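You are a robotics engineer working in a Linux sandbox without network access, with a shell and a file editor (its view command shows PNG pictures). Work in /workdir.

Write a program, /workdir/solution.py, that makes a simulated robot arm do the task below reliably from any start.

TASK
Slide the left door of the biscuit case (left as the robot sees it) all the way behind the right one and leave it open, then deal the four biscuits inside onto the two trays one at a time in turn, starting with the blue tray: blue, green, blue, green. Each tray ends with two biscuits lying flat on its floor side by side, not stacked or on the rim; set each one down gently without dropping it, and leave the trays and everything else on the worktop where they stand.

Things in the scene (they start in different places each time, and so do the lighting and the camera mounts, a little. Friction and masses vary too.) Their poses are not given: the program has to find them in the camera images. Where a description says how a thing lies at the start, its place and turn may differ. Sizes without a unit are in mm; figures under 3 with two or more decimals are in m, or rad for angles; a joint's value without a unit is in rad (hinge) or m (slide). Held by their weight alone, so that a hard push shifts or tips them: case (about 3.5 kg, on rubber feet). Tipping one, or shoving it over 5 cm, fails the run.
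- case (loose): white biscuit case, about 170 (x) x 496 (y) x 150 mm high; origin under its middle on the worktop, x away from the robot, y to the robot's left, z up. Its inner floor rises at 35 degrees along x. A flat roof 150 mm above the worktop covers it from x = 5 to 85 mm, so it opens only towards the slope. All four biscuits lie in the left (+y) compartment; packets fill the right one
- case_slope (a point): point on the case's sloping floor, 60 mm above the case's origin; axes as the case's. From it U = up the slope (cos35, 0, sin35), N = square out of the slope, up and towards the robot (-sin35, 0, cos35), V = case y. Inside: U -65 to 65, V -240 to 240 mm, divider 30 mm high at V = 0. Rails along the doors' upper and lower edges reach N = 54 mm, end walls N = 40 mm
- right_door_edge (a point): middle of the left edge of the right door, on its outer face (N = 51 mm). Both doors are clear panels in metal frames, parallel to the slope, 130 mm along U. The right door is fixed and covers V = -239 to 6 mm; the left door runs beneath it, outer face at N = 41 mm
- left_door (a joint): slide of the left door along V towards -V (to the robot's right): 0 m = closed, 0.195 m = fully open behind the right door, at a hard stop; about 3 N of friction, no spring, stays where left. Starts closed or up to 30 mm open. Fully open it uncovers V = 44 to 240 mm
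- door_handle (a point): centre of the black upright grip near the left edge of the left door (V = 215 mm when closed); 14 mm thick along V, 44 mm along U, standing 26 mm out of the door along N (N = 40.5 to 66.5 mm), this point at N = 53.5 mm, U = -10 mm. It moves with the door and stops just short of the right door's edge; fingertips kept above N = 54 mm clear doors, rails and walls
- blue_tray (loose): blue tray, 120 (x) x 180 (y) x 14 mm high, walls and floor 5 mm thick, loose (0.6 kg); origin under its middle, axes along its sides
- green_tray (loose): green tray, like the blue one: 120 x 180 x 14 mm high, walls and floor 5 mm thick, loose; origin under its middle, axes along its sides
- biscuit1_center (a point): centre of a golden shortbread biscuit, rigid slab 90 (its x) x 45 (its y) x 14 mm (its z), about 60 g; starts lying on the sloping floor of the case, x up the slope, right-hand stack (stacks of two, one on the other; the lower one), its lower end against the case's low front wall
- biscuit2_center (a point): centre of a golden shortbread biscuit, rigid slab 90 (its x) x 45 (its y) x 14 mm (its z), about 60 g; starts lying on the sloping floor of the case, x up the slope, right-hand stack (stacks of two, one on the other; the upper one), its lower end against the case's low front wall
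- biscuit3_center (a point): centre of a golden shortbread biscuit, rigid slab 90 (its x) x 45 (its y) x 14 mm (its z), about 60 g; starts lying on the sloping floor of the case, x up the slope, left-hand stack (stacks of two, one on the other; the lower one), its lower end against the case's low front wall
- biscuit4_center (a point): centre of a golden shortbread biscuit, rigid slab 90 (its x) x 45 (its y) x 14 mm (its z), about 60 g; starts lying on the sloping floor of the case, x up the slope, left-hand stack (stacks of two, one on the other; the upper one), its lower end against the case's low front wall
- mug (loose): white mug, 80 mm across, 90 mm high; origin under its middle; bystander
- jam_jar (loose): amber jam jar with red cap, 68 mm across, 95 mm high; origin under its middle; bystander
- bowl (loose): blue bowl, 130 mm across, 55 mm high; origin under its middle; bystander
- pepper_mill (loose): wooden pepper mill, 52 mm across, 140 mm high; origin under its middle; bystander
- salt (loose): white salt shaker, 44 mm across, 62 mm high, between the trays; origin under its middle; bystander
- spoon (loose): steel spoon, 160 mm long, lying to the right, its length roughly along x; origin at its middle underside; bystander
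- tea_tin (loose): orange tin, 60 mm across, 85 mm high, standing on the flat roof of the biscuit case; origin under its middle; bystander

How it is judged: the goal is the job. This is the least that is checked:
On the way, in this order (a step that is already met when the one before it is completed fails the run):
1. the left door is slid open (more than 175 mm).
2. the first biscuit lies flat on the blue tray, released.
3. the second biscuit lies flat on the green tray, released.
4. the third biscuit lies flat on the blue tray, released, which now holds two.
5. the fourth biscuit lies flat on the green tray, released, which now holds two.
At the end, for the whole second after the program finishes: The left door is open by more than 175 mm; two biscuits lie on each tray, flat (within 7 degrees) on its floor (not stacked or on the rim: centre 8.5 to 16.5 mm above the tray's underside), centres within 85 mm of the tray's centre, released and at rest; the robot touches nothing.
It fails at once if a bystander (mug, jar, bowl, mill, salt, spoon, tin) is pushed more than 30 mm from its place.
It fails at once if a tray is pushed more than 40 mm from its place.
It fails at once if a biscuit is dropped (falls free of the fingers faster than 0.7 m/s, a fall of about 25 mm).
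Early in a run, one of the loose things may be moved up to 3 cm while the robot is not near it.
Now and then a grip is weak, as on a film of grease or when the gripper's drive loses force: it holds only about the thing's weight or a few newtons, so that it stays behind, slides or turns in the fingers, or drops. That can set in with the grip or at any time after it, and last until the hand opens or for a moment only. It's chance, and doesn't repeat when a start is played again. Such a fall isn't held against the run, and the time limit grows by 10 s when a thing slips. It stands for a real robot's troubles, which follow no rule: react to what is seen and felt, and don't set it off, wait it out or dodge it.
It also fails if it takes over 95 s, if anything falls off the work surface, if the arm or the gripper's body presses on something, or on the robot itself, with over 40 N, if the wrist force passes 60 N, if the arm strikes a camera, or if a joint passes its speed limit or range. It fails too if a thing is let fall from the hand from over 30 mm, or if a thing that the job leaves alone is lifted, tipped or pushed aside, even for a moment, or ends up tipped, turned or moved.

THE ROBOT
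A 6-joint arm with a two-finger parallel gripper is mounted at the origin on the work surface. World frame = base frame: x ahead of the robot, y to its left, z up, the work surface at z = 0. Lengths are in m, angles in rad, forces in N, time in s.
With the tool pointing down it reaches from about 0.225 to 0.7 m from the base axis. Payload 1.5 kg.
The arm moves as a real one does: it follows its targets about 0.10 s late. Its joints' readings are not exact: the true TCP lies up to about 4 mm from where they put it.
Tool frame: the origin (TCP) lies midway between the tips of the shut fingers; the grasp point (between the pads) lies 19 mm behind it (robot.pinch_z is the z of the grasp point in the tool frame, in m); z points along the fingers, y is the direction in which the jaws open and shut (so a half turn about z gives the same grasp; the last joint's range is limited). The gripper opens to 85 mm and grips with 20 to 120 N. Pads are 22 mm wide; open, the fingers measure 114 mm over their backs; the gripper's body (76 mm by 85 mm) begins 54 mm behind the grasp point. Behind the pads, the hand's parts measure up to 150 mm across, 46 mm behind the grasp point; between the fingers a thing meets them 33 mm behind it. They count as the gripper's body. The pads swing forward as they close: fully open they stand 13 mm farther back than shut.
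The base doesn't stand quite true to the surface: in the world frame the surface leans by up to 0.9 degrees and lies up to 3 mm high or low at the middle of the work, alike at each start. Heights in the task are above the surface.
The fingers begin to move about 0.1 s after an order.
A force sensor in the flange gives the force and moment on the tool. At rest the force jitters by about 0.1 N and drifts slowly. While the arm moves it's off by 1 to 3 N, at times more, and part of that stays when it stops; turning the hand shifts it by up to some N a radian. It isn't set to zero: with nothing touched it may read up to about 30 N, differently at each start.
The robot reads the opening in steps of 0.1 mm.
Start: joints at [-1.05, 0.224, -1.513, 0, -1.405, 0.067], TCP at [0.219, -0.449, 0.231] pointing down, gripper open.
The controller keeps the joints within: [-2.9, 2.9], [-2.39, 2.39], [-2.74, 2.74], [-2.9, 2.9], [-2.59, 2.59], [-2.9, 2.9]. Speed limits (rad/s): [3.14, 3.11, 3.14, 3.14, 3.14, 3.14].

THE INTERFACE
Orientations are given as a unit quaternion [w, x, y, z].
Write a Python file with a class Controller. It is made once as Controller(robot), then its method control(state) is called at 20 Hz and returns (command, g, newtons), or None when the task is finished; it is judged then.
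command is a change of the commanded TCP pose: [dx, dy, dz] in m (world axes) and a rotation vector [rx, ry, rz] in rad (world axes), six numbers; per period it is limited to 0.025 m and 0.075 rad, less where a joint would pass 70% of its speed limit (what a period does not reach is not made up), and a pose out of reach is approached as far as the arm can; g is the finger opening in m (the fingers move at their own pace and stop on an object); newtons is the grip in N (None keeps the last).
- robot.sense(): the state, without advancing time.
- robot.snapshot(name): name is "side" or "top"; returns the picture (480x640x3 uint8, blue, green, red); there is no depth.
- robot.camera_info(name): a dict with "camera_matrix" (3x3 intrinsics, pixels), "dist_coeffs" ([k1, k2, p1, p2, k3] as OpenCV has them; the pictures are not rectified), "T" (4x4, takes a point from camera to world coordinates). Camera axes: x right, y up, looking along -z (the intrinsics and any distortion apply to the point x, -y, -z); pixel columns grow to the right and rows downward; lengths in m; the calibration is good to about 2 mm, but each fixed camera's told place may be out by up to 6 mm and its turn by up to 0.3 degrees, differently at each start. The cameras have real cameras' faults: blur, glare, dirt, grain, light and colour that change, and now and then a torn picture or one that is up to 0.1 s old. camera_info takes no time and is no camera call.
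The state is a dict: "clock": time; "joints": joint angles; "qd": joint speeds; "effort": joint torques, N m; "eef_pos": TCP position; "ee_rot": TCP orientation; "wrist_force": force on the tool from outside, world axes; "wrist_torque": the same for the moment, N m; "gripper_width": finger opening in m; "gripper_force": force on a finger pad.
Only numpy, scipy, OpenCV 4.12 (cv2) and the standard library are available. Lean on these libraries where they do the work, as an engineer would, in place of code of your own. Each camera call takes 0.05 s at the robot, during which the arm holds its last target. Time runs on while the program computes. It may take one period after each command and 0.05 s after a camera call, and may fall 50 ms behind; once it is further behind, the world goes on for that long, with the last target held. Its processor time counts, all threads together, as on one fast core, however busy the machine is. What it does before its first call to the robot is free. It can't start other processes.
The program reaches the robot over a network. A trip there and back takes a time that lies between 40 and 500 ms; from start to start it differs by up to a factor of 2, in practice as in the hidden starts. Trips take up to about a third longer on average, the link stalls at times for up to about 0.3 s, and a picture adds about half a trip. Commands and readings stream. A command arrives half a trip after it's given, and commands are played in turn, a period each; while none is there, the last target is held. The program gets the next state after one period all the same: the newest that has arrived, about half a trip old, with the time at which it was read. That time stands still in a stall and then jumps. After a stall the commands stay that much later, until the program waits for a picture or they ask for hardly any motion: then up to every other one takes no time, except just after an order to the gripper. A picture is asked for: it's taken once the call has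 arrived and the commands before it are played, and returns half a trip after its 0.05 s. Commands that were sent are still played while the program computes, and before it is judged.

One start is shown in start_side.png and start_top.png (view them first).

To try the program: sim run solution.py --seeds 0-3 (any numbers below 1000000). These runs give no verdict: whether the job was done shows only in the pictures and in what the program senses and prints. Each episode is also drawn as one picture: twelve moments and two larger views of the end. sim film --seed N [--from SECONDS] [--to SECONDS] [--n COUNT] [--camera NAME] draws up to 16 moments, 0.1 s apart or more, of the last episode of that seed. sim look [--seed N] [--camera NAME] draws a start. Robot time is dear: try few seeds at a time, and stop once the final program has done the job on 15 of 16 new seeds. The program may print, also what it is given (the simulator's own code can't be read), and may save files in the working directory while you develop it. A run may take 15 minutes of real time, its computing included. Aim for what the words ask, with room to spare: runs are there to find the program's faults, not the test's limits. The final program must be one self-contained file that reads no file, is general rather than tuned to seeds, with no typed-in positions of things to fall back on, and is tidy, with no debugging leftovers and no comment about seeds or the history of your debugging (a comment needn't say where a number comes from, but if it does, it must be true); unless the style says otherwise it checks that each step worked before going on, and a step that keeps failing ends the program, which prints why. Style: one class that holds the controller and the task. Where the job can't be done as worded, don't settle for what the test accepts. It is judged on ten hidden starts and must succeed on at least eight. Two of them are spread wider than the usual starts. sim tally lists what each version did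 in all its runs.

View /workdir/start_side.png

View /workdir/start_top.png

```bash
cd /workdir; ls -la; sim --help; sim run --help; sim look --help; sim film --help; nproc; python3 -V; python3 -c "import scipy,numpy,cv2;print(scipy.__version__,numpy.__version__,cv2.__version__)"; pip list 2>/dev/null
```

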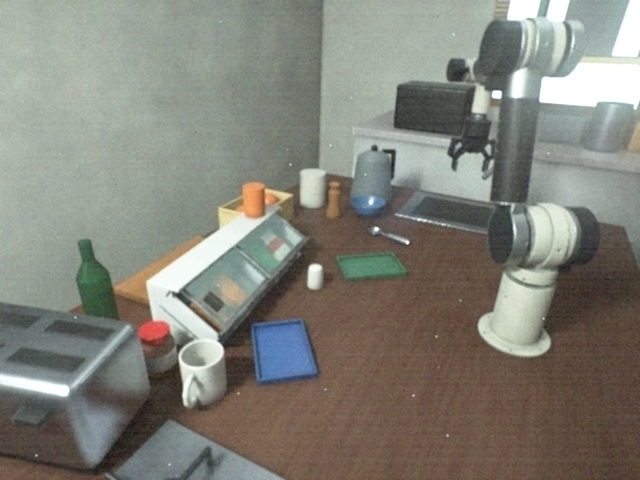

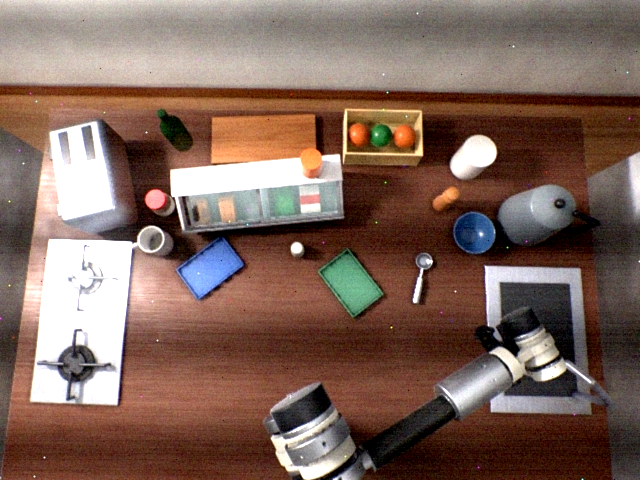

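```text
total 936
drwxr-xr-x  3 agent agent   4096 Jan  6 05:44 .
drwxr-xr-x 23 root  root    4096 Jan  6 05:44 ..
drwxr-xr-x  2 agent agent   4096 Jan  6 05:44 pics
-rw-r--r--  1 agent agent 402336 Jan  1  1970 start_side.png
-rw-r--r--  1 agent agent 537037 Jan  1  1970 start_top.png
usage: sim [-h] {run,look,film,tally} ...

positional arguments:
  {run,look,film,tally}

options:
  -h, --help            show this help message and exit
usage: sim run [-h] [--seeds SEEDS] [--film] program

positional arguments:
  program

options:
  -h, --help     show this help message and exit
  --seeds SEEDS
  --film
usage: sim look [-h] [--seed SEED] [--camera CAMERA]

options:
  -h, --help       show this help message and exit
  --seed SEED
  --camera CAMERA
usage: sim film [-h] [--seed SEED] [--from START] [--to STOP] [--n N]
                [--camera CAMERA]

options:
  -h, --help       show this help message and exit
  --seed SEED
  --from START
  --to STOP
  --n N
  --camera CAMERA
4
Python 3.13.15
1.16.1 2.3.5 4.12.0
```

```bash
cd /workdir; mkdir -p d; cat > probe.py <<'E'
import numpy as np, cv2, pickle, time, os
class Controller:
    def __init__(s, robot):
        s.r=robot
        D={'info':{n:robot.camera_info(n) for n in('top','side')},'top':[],'side':[]}
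        st=robot.sense(); print(st, robot.pinch_z, [a for a in dir(robot) if a[0]!='_'])
        for i in range(4):
            for n in('top','side'):
                D[n].append(robot.snapshot(n)); print(n,robot.sense()['clock'],end=' ')
        print(D['info'])
        k=len([f for f in os.listdir('d') if f.startswith('p')])
        pickle.dump(D,open('d/p%d_%d.pkl'%(k,os.getpid()),'wb'))
    def control(s,st): return None
E
time sim run probe.py --seeds 0-1; ls d pics; sim look --seed 2; sim tally
```

```text
seed 0: ran (2.68 s)
  peaks (forces smoothed over 0.04 s; joint_speed as a share of its limit): {'wrist_N': 0.02, 'joint_speed': 0.0}
  printed:
    {'clock': 0.0, 'joints': array([-1.05041243e+00,  2.24351776e-01, -1.51385203e+00,  1.15521455e-04,
           -1.40460125e+00,  6.65682066e-02]), 'qd': array([ 0.00150983, -0.00055721, -0.00262133, -0.00202749, -0.0019907 ,
            0.00021601]), 'effort': array([ 1.37578851e-02, -2.51084803e+01,  1.70157949e+01, -5.81187729e-01,
            3.96738252e-03,  5.61335535e-03]), 'eef_pos': array([ 0.21906328, -0.44916418,  0.23072798]), 'ee_rot': array([-3.36524785e-04,  8.48050828e-01, -5.29914542e-01, -5.07415228e-04]), 'wrist_force': array([  6.12777575,  11.58853131, -19.39872943]), 'wrist_torque': array([ 0.35886675, -0.02330177,  0.10050725]), 'gripper_force': 0.0, 'gripper_width': 0.08535} -0.0187 ['MotionError', 'camera_info', 'pinch_z', 'sense', 'snapshot']
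    top 0.1333 side 0.2667 top 0.4917 side 0.6583 top 0.825 side 1.0 top 1.1667 side 1.3333 {'top': {'camera_matrix': array([[436.26,   0.  , 310.1 ],
           [  0.  , 435.13, 241.93],
           [  0.  ,   0.  ,   1.  ]]), 'dist_coeffs': array([-0.05142,  0.05377, -0.00019,  0.00067, -0.01749]), 'T': array([[-0.00730318,  0.98328538, -0.18192449,  0.30827247],
           [-0.99996031, -0.00810948, -0.00368858, -0.03628016],
           [-0.00510224,  0.18189033,  0.98330559,  1.34439154],
           [ 0.        ,  0.        ,  0.        ,  1.        ]])}, 'side': {'camera_matrix': array([[426.16,   0.  , 319.5 ],
           [  0.  , 426.16, 239.5 ],
           [  0.  ,   0.  ,   1.  ]]), 'dist_coeffs': array([-0.05,  0.06,  0.  ,  0.  ,  0.  ]), 'T': array([[-0.88731837,  0.21082268, -0.4101462 ,  0.05552386],
           [-0.46077117, -0.36891641,  0.80721162,  0.91956252],
           [ 0.01886885,  0.90523725,  0.42448733,  0.60507831],
           [ 0.        ,  0.        ,  0.        ,  1.        ]])}}
seed 1: ran (2.34 s)
  peaks (forces smoothed over 0.04 s; joint_speed as a share of its limit): {'wrist_N': 0.02, 'joint_speed': 0.0}
  printed:
    {'clock': 0.0, 'joints': array([-1.05039772e+00,  2.24365256e-01, -1.51387254e+00,  1.00880119e-04,
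           -1.40459709e+00,  6.66071131e-02]), 'qd': array([-0.00044883,  0.0008235 , -0.00220358, -0.00096656,  0.00345963,
            0.00268739]), 'effort': array([ 1.67750502e-02, -2.51267251e+01,  1.70226811e+01, -5.79121487e-01,
            1.93421844e-02,  1.30045847e-02]), 'eef_pos': array([ 0.21906264, -0.44915727,  0.23071332]), 'ee_rot': array([-3.37194136e-04,  8.48045053e-01, -5.29923768e-01, -5.23984168e-04]), 'wrist_force': array([  1.6734934 , -11.18247775,  -5.00586156]), 'wrist_torque': array([0.03391961, 0.01117842, 0.00182934]), 'gripper_force': 0.0, 'gripper_width': 0.08535} -0.0187 ['MotionError', 'camera_info', 'pinch_z', 'sense', 'snapshot']
    top 0.1083 side 0.2333 top 0.3583 side 0.4917 top 0.625 side 0.7583 top 0.8833 side 1.0167 {'top': {'camera_matrix': array([[436.26,   0.  , 310.1 ],
           [  0.  , 435.13, 241.93],
           [  0.  ,   0.  ,   1.  ]]), 'dist_coeffs': array([-0.05142,  0.05377, -0.00019,  0.00067, -0.01749]), 'T': array([[-0.01985453,  0.98172815, -0.18925021,  0.29088947],
           [-0.99973705, -0.02166641, -0.00750974, -0.02584511],
           [-0.0114729 ,  0.18905135,  0.98190018,  1.36562074],
           [ 0.        ,  0.        ,  0.        ,  1.        ]])}, 'side': {'camera_matrix': array([[426.16,   0.  , 319.5 ],
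           [  0.  , 426.16, 239.5 ],
           [  0.  ,   0.  ,   1.  ]]), 'dist_coeffs': array([-0.05,  0.06,  0.  ,  0.  ,  0.  ]), 'T': array([[-0.89699595,  0.17645852, -0.40529082,  0.05517473],
           [-0.44167417, -0.39500935,  0.80553805,  0.93379736],
           [-0.01794961,  0.90157085,  0.43225896,  0.61959181],
           [ 0.        ,  0.        ,  0.        ,  1.        ]])}}
2 run
d:
p0_867.pkl
p1_868.pkl

pics:
picture: /workdir/pics/look_1.png
version 1, probe.py: 2 runs, on seeds 0-1; peak wrist force 0 N, highest fall 0 mm, largest shift of a thing to be left alone 0 mm
The program as it stands hasn't run.

real	0m7.852s
user	0m0.016s
sys	0m0.012s
```

View /workdir/pics/look_1.png

```bash
cd /workdir; sim run probe.py --seeds 2-9 | grep -E "seed|top 0"|cut -c1-150; ls d; cat > v.py <<'E'
import pickle,glob,cv2,numpy as np
fs=sorted(glob.glob('d/p*.pkl'),key=lambda f:int(f[3:].split('_')[0]))
Ds=[pickle.load(open(f,'rb')) for f in fs]
if __name__=='__main__':
  for n,(x0,x1,y0,y1) in(('top',(130,450,120,340)),('side',(120,440,170,410))):
    ims=[cv2.resize(np.median(D[n],0).astype('uint8')[y0:y1,x0:x1],None,fx=2,fy=2,interpolation=cv2.INTER_CUBIC) for D in Ds]
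    cv2.imwrite(f'{n}.png',np.vstack([np.hstack(ims[i:i+3]) for i in (0,3,6)]))
E
python3 v.py
```

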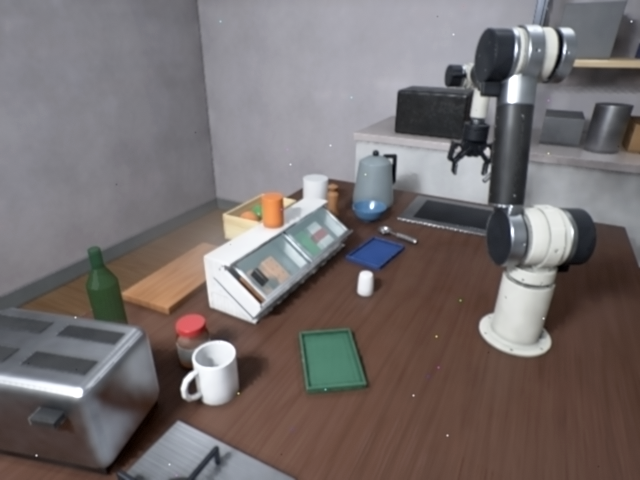

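```text
seed 2: ran (2.61 s)
    top 0.125 side 0.275 top 0.45 side 0.6 top 0.7833 side 0.9417 top 1.1083 side 1.275 {'top': {'camera_matrix': array([[436.26,   0.  , 310.1 ],
seed 3: ran (2.58 s)
    top 0.125 side 0.2833 top 0.4333 side 0.6 top 0.7583 side 0.925 top 1.0833 side 1.2417 {'top': {'camera_matrix': array([[436.26,   0.  , 310.1 ],
seed 4: ran (2.38 s)
    top 0.1083 side 0.25 top 0.3917 side 0.525 top 0.6583 side 0.7917 top 0.925 side 1.0583 {'top': {'camera_matrix': array([[436.26,   0.  , 310.1 ],
seed 5: ran (2.48 s)
    top 0.1083 side 0.2667 top 0.4083 side 0.55 top 0.7 side 0.85 top 0.9917 side 1.1417 {'top': {'camera_matrix': array([[436.26,   0.  , 310.1 ],
seed 6: ran (2.63 s)
    top 0.1083 side 0.25 top 0.3833 side 0.5167 top 0.6583 side 0.7917 top 0.9333 side 1.3 {'top': {'camera_matrix': array([[436.26,   0.  , 310.1 ],
seed 7: ran (2.31 s)
    top 0.1 side 0.225 top 0.35 side 0.4833 top 0.6083 side 0.725 top 0.8583 side 0.9833 {'top': {'camera_matrix': array([[436.26,   0.  , 310.1 ],
seed 8: ran (2.33 s)
    top 0.1083 side 0.2417 top 0.3667 side 0.4917 top 0.6167 side 0.75 top 0.875 side 1.0 {'top': {'camera_matrix': array([[436.26,   0.  , 310.1 ],
seed 9: ran (2.68 s)
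    top 0.1333 side 0.3 top 0.475 side 0.6417 top 0.825 side 0.9833 top 1.1667 side 1.3333 {'top': {'camera_matrix': array([[436.26,   0.  , 310.1 ],
p0_867.pkl
p1_868.pkl
p2_1875.pkl
p3_1879.pkl
p4_1877.pkl
p5_1881.pkl
p6_3467.pkl
p7_3629.pkl
p8_3632.pkl
p9_3635.pkl
```

View /workdir/top.png

View /workdir/side.png

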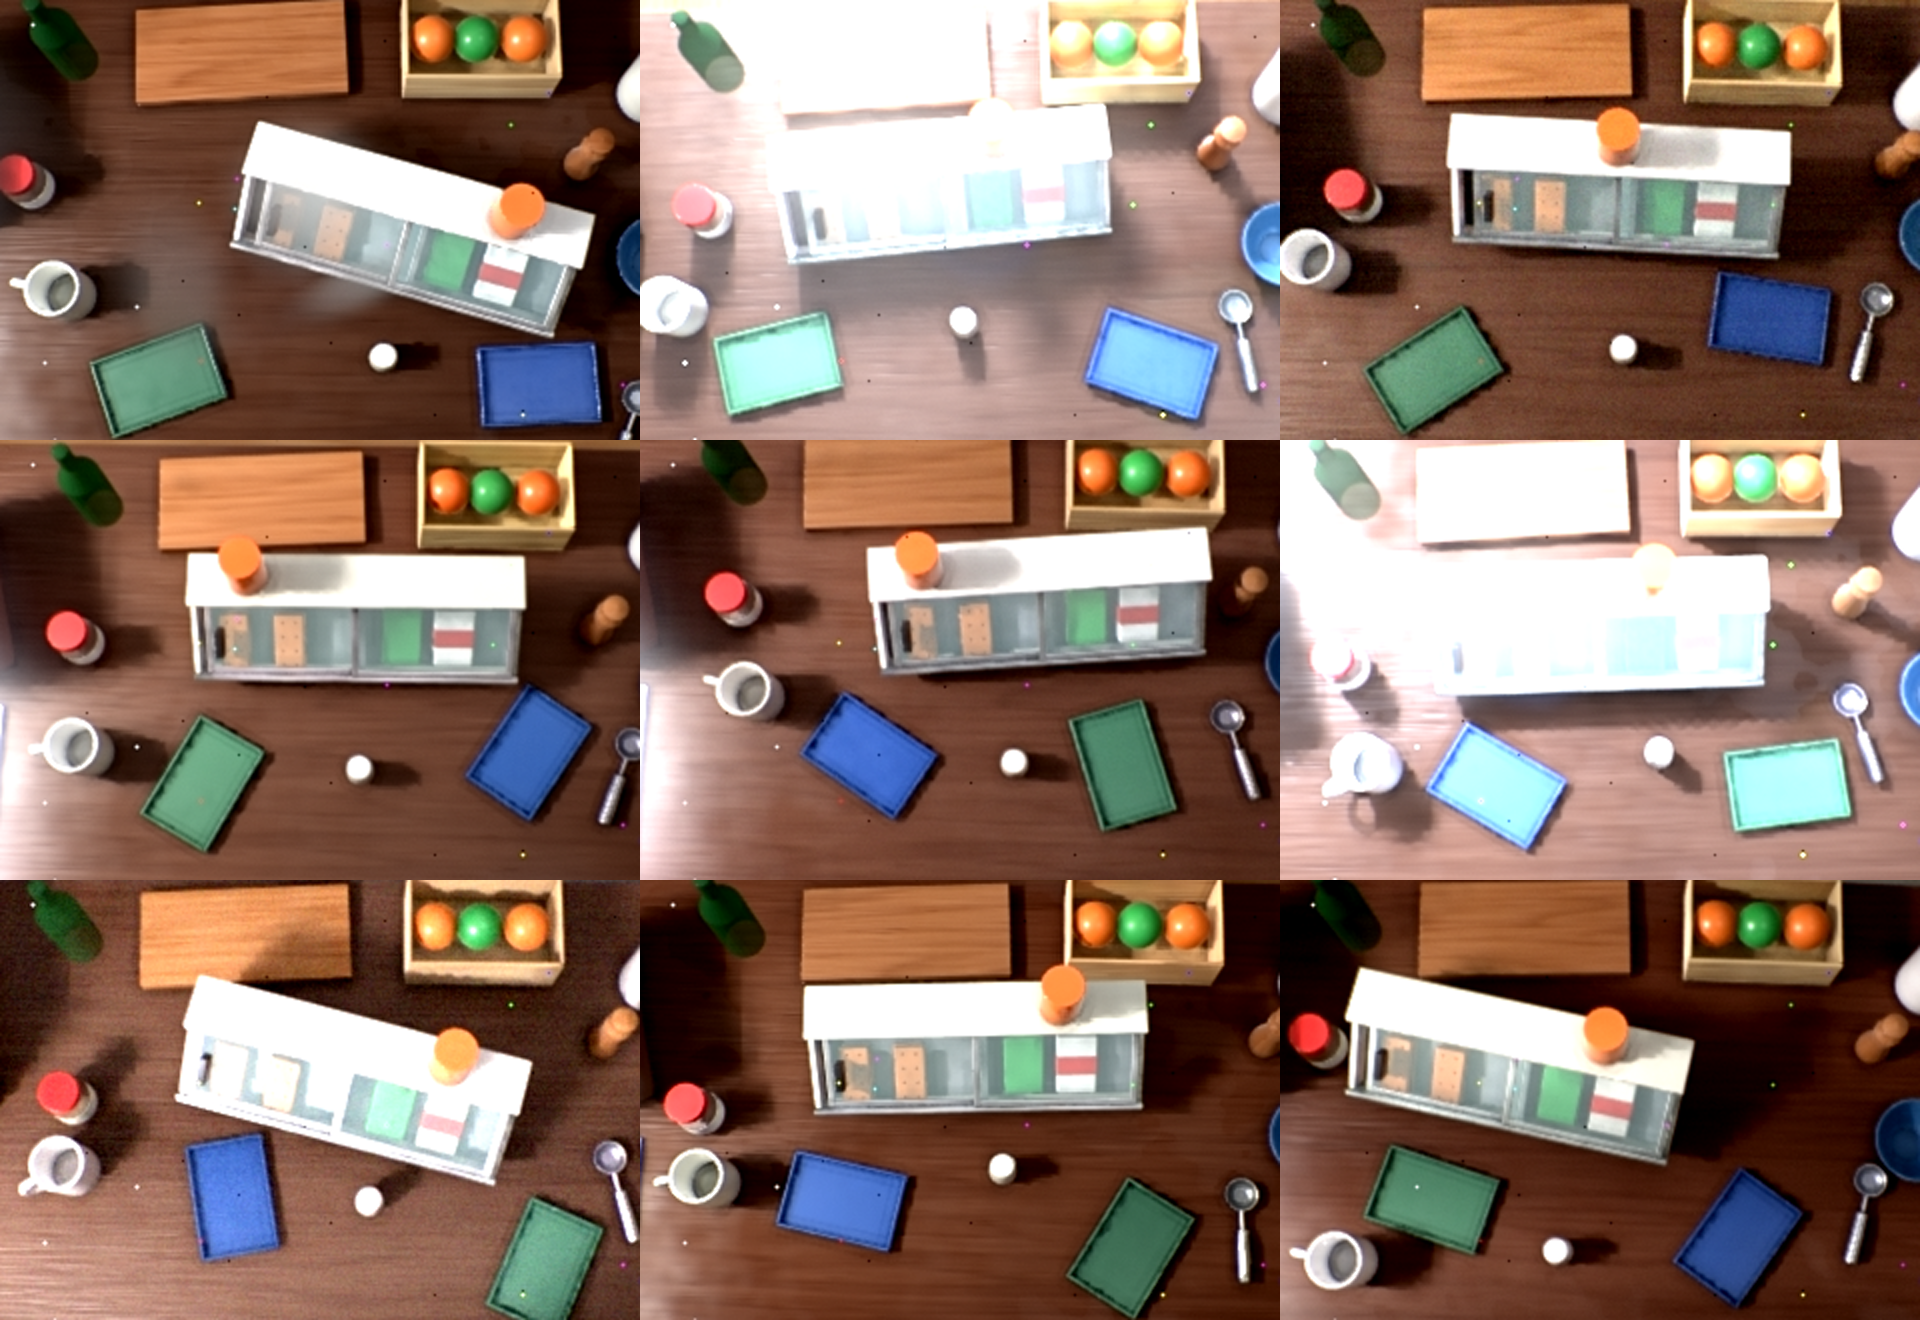

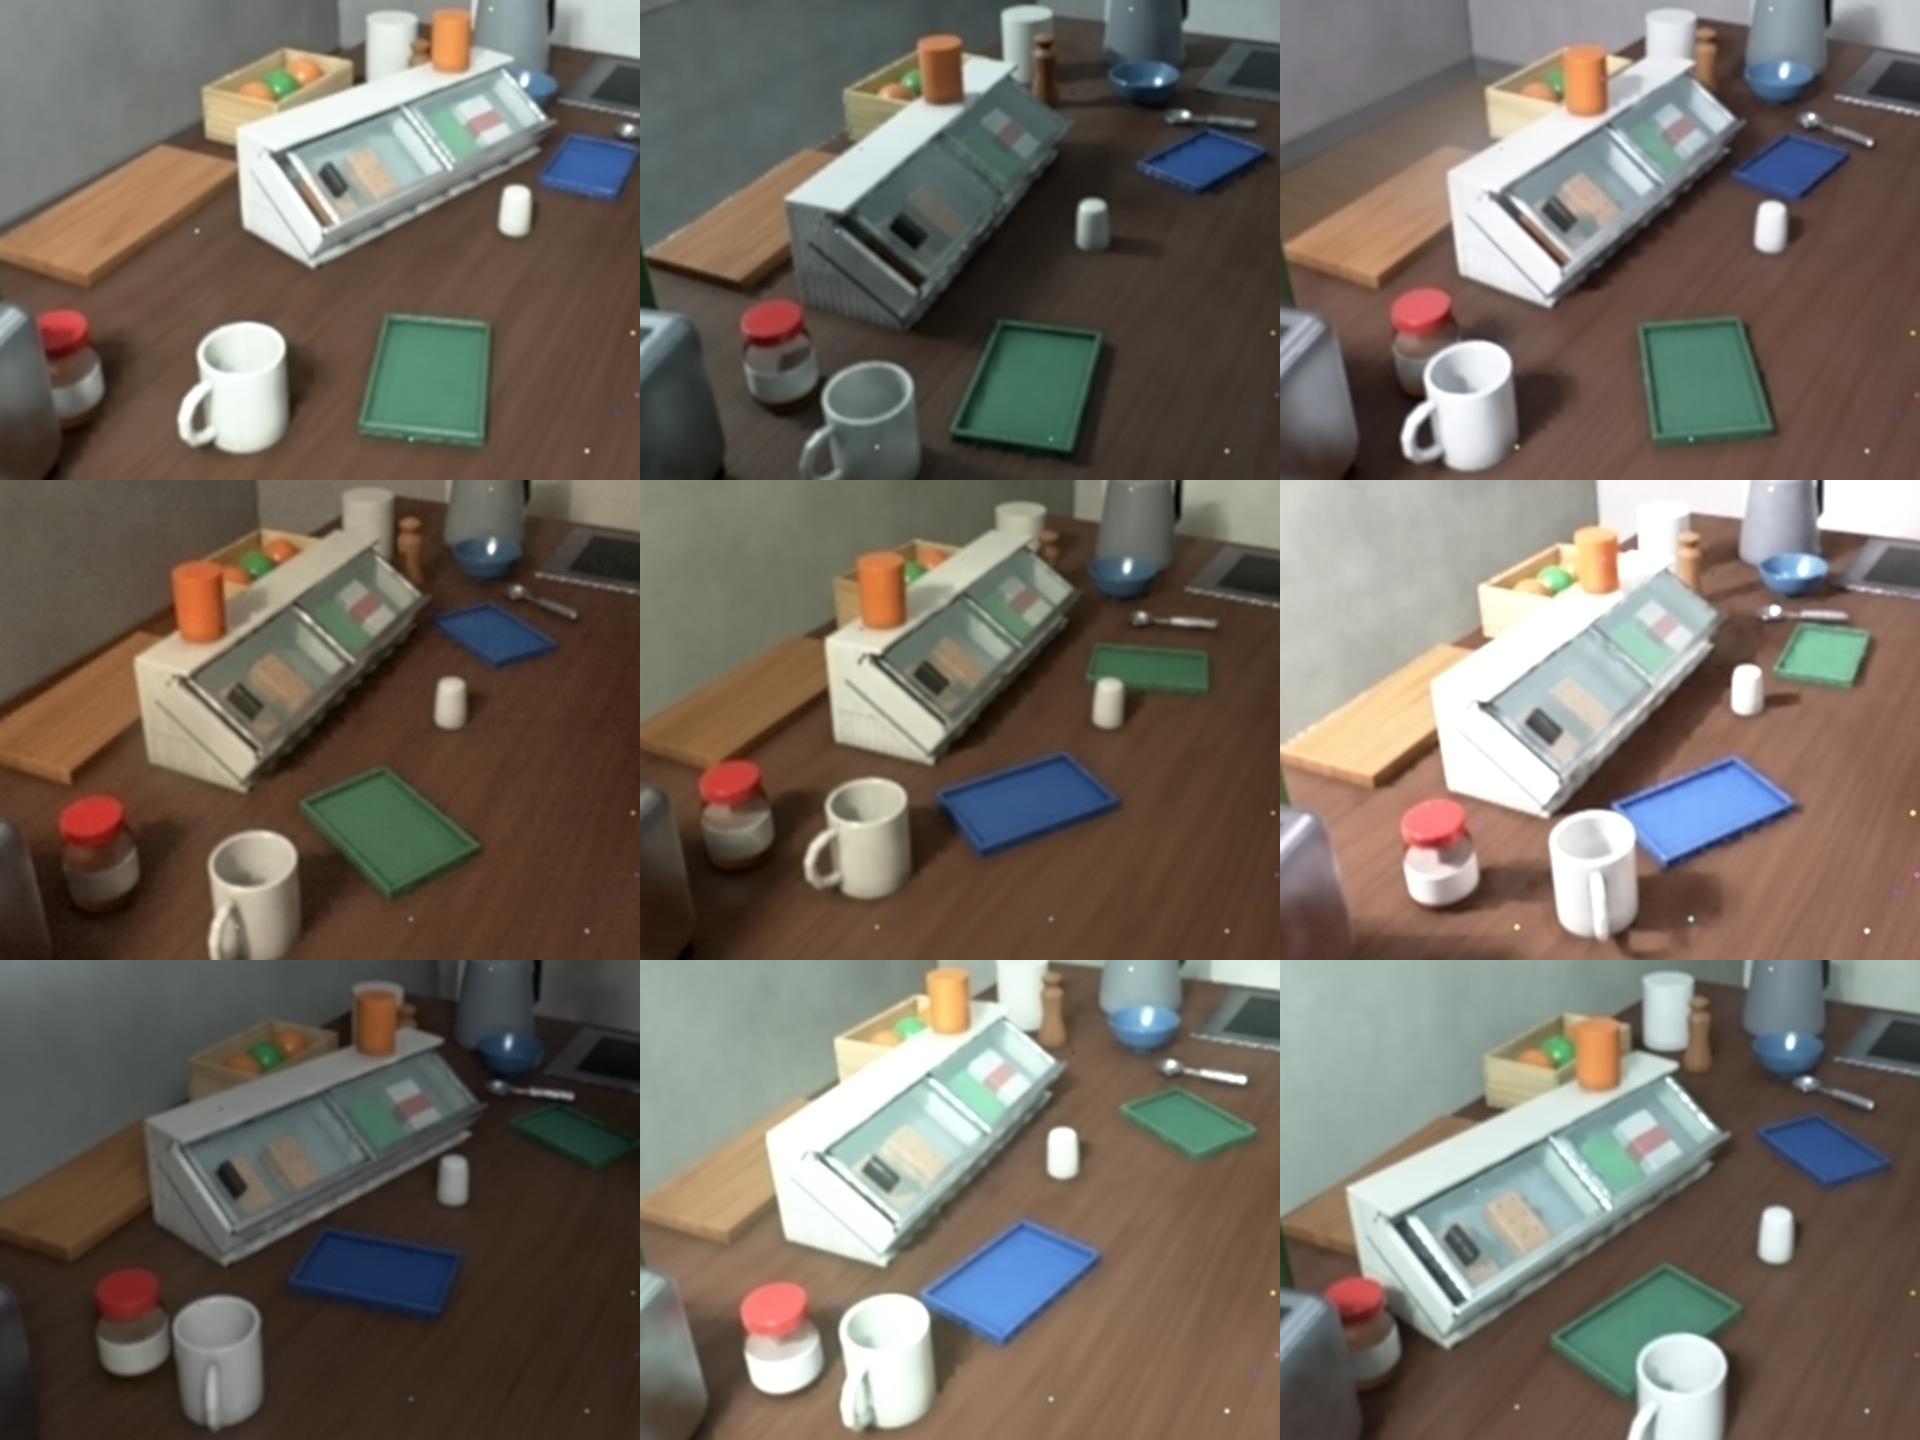

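```bash
cd /workdir; sim look --seed 0 --camera foo; cat > v2.py <<'E'
from v import *
o=[]
for k in (8,0):
    D=Ds[k]
    a=np.mean(D['side'],0).astype('uint8')[190:350,140:400]; b=np.mean(D['top'],0).astype('uint8')[150:310,(150 if k==8 else 220):(410 if k==8 else 480)]
    o.append(np.hstack([cv2.resize(i,None,fx=3.8,fy=3.8,interpolation=cv2.INTER_CUBIC) for i in(a,b)]))
cv2.imwrite('o.png',np.vstack(o))
for D in Ds: print([[round(i.mean(),1) for i in D[n]] for n in('top','side')])
E
python3 v2.py
```

View /workdir/o.png

```text
[[np.float64(88.6), np.float64(88.4), np.float64(87.5), np.float64(88.6)], [np.float64(115.0), np.float64(115.0), np.float64(115.0), np.float64(115.0)]]
[[np.float64(191.4), np.float64(190.1), np.float64(184.3), np.float64(190.3)], [np.float64(92.6), np.float64(94.1), np.float64(94.5), np.float64(94.3)]]
[[np.float64(90.5), np.float64(93.3), np.float64(92.1), np.float64(92.5)], [np.float64(116.1), np.float64(116.7), np.float64(116.4), np.float64(116.4)]]
[[np.float64(95.7), np.float64(100.9), np.float64(101.9), np.float64(103.8)], [np.float64(80.0), np.float64(81.1), np.float64(78.6), np.float64(80.4)]]
[[np.float64(106.3), np.float64(102.3), np.float64(106.2), np.float64(106.0)], [np.float64(92.3), np.float64(92.3), np.float64(92.3), np.float64(92.4)]]
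[[np.float64(196.3), np.float64(197.2), np.float64(199.6), np.float64(199.0)], [np.float64(163.3), np.float64(162.1), np.float64(163.1), np.float64(163.2)]]
[[np.float64(142.3), np.float64(134.8), np.float64(135.7), np.float64(139.1)], [np.float64(81.6), np.float64(81.9), np.float64(80.1), np.float64(79.9)]]
[[np.float64(84.5), np.float64(84.3), np.float64(85.1), np.float64(83.0)], [np.float64(140.7), np.float64(141.4), np.float64(141.3), np.float64(141.8)]]
[[np.float64(99.0), np.float64(102.8), np.float64(101.3), np.float64(101.5)], [np.float64(128.3), np.float64(127.2), np.float64(127.1), np.float64(125.9)]]
[[np.float64(188.5), np.float64(187.3), np.float64(189.9), np.float64(187.1)], [np.float64(120.2), np.float64(121.7), np.float64(121.8), np.float64(121.7)]]
refused: cameras: side, top
```

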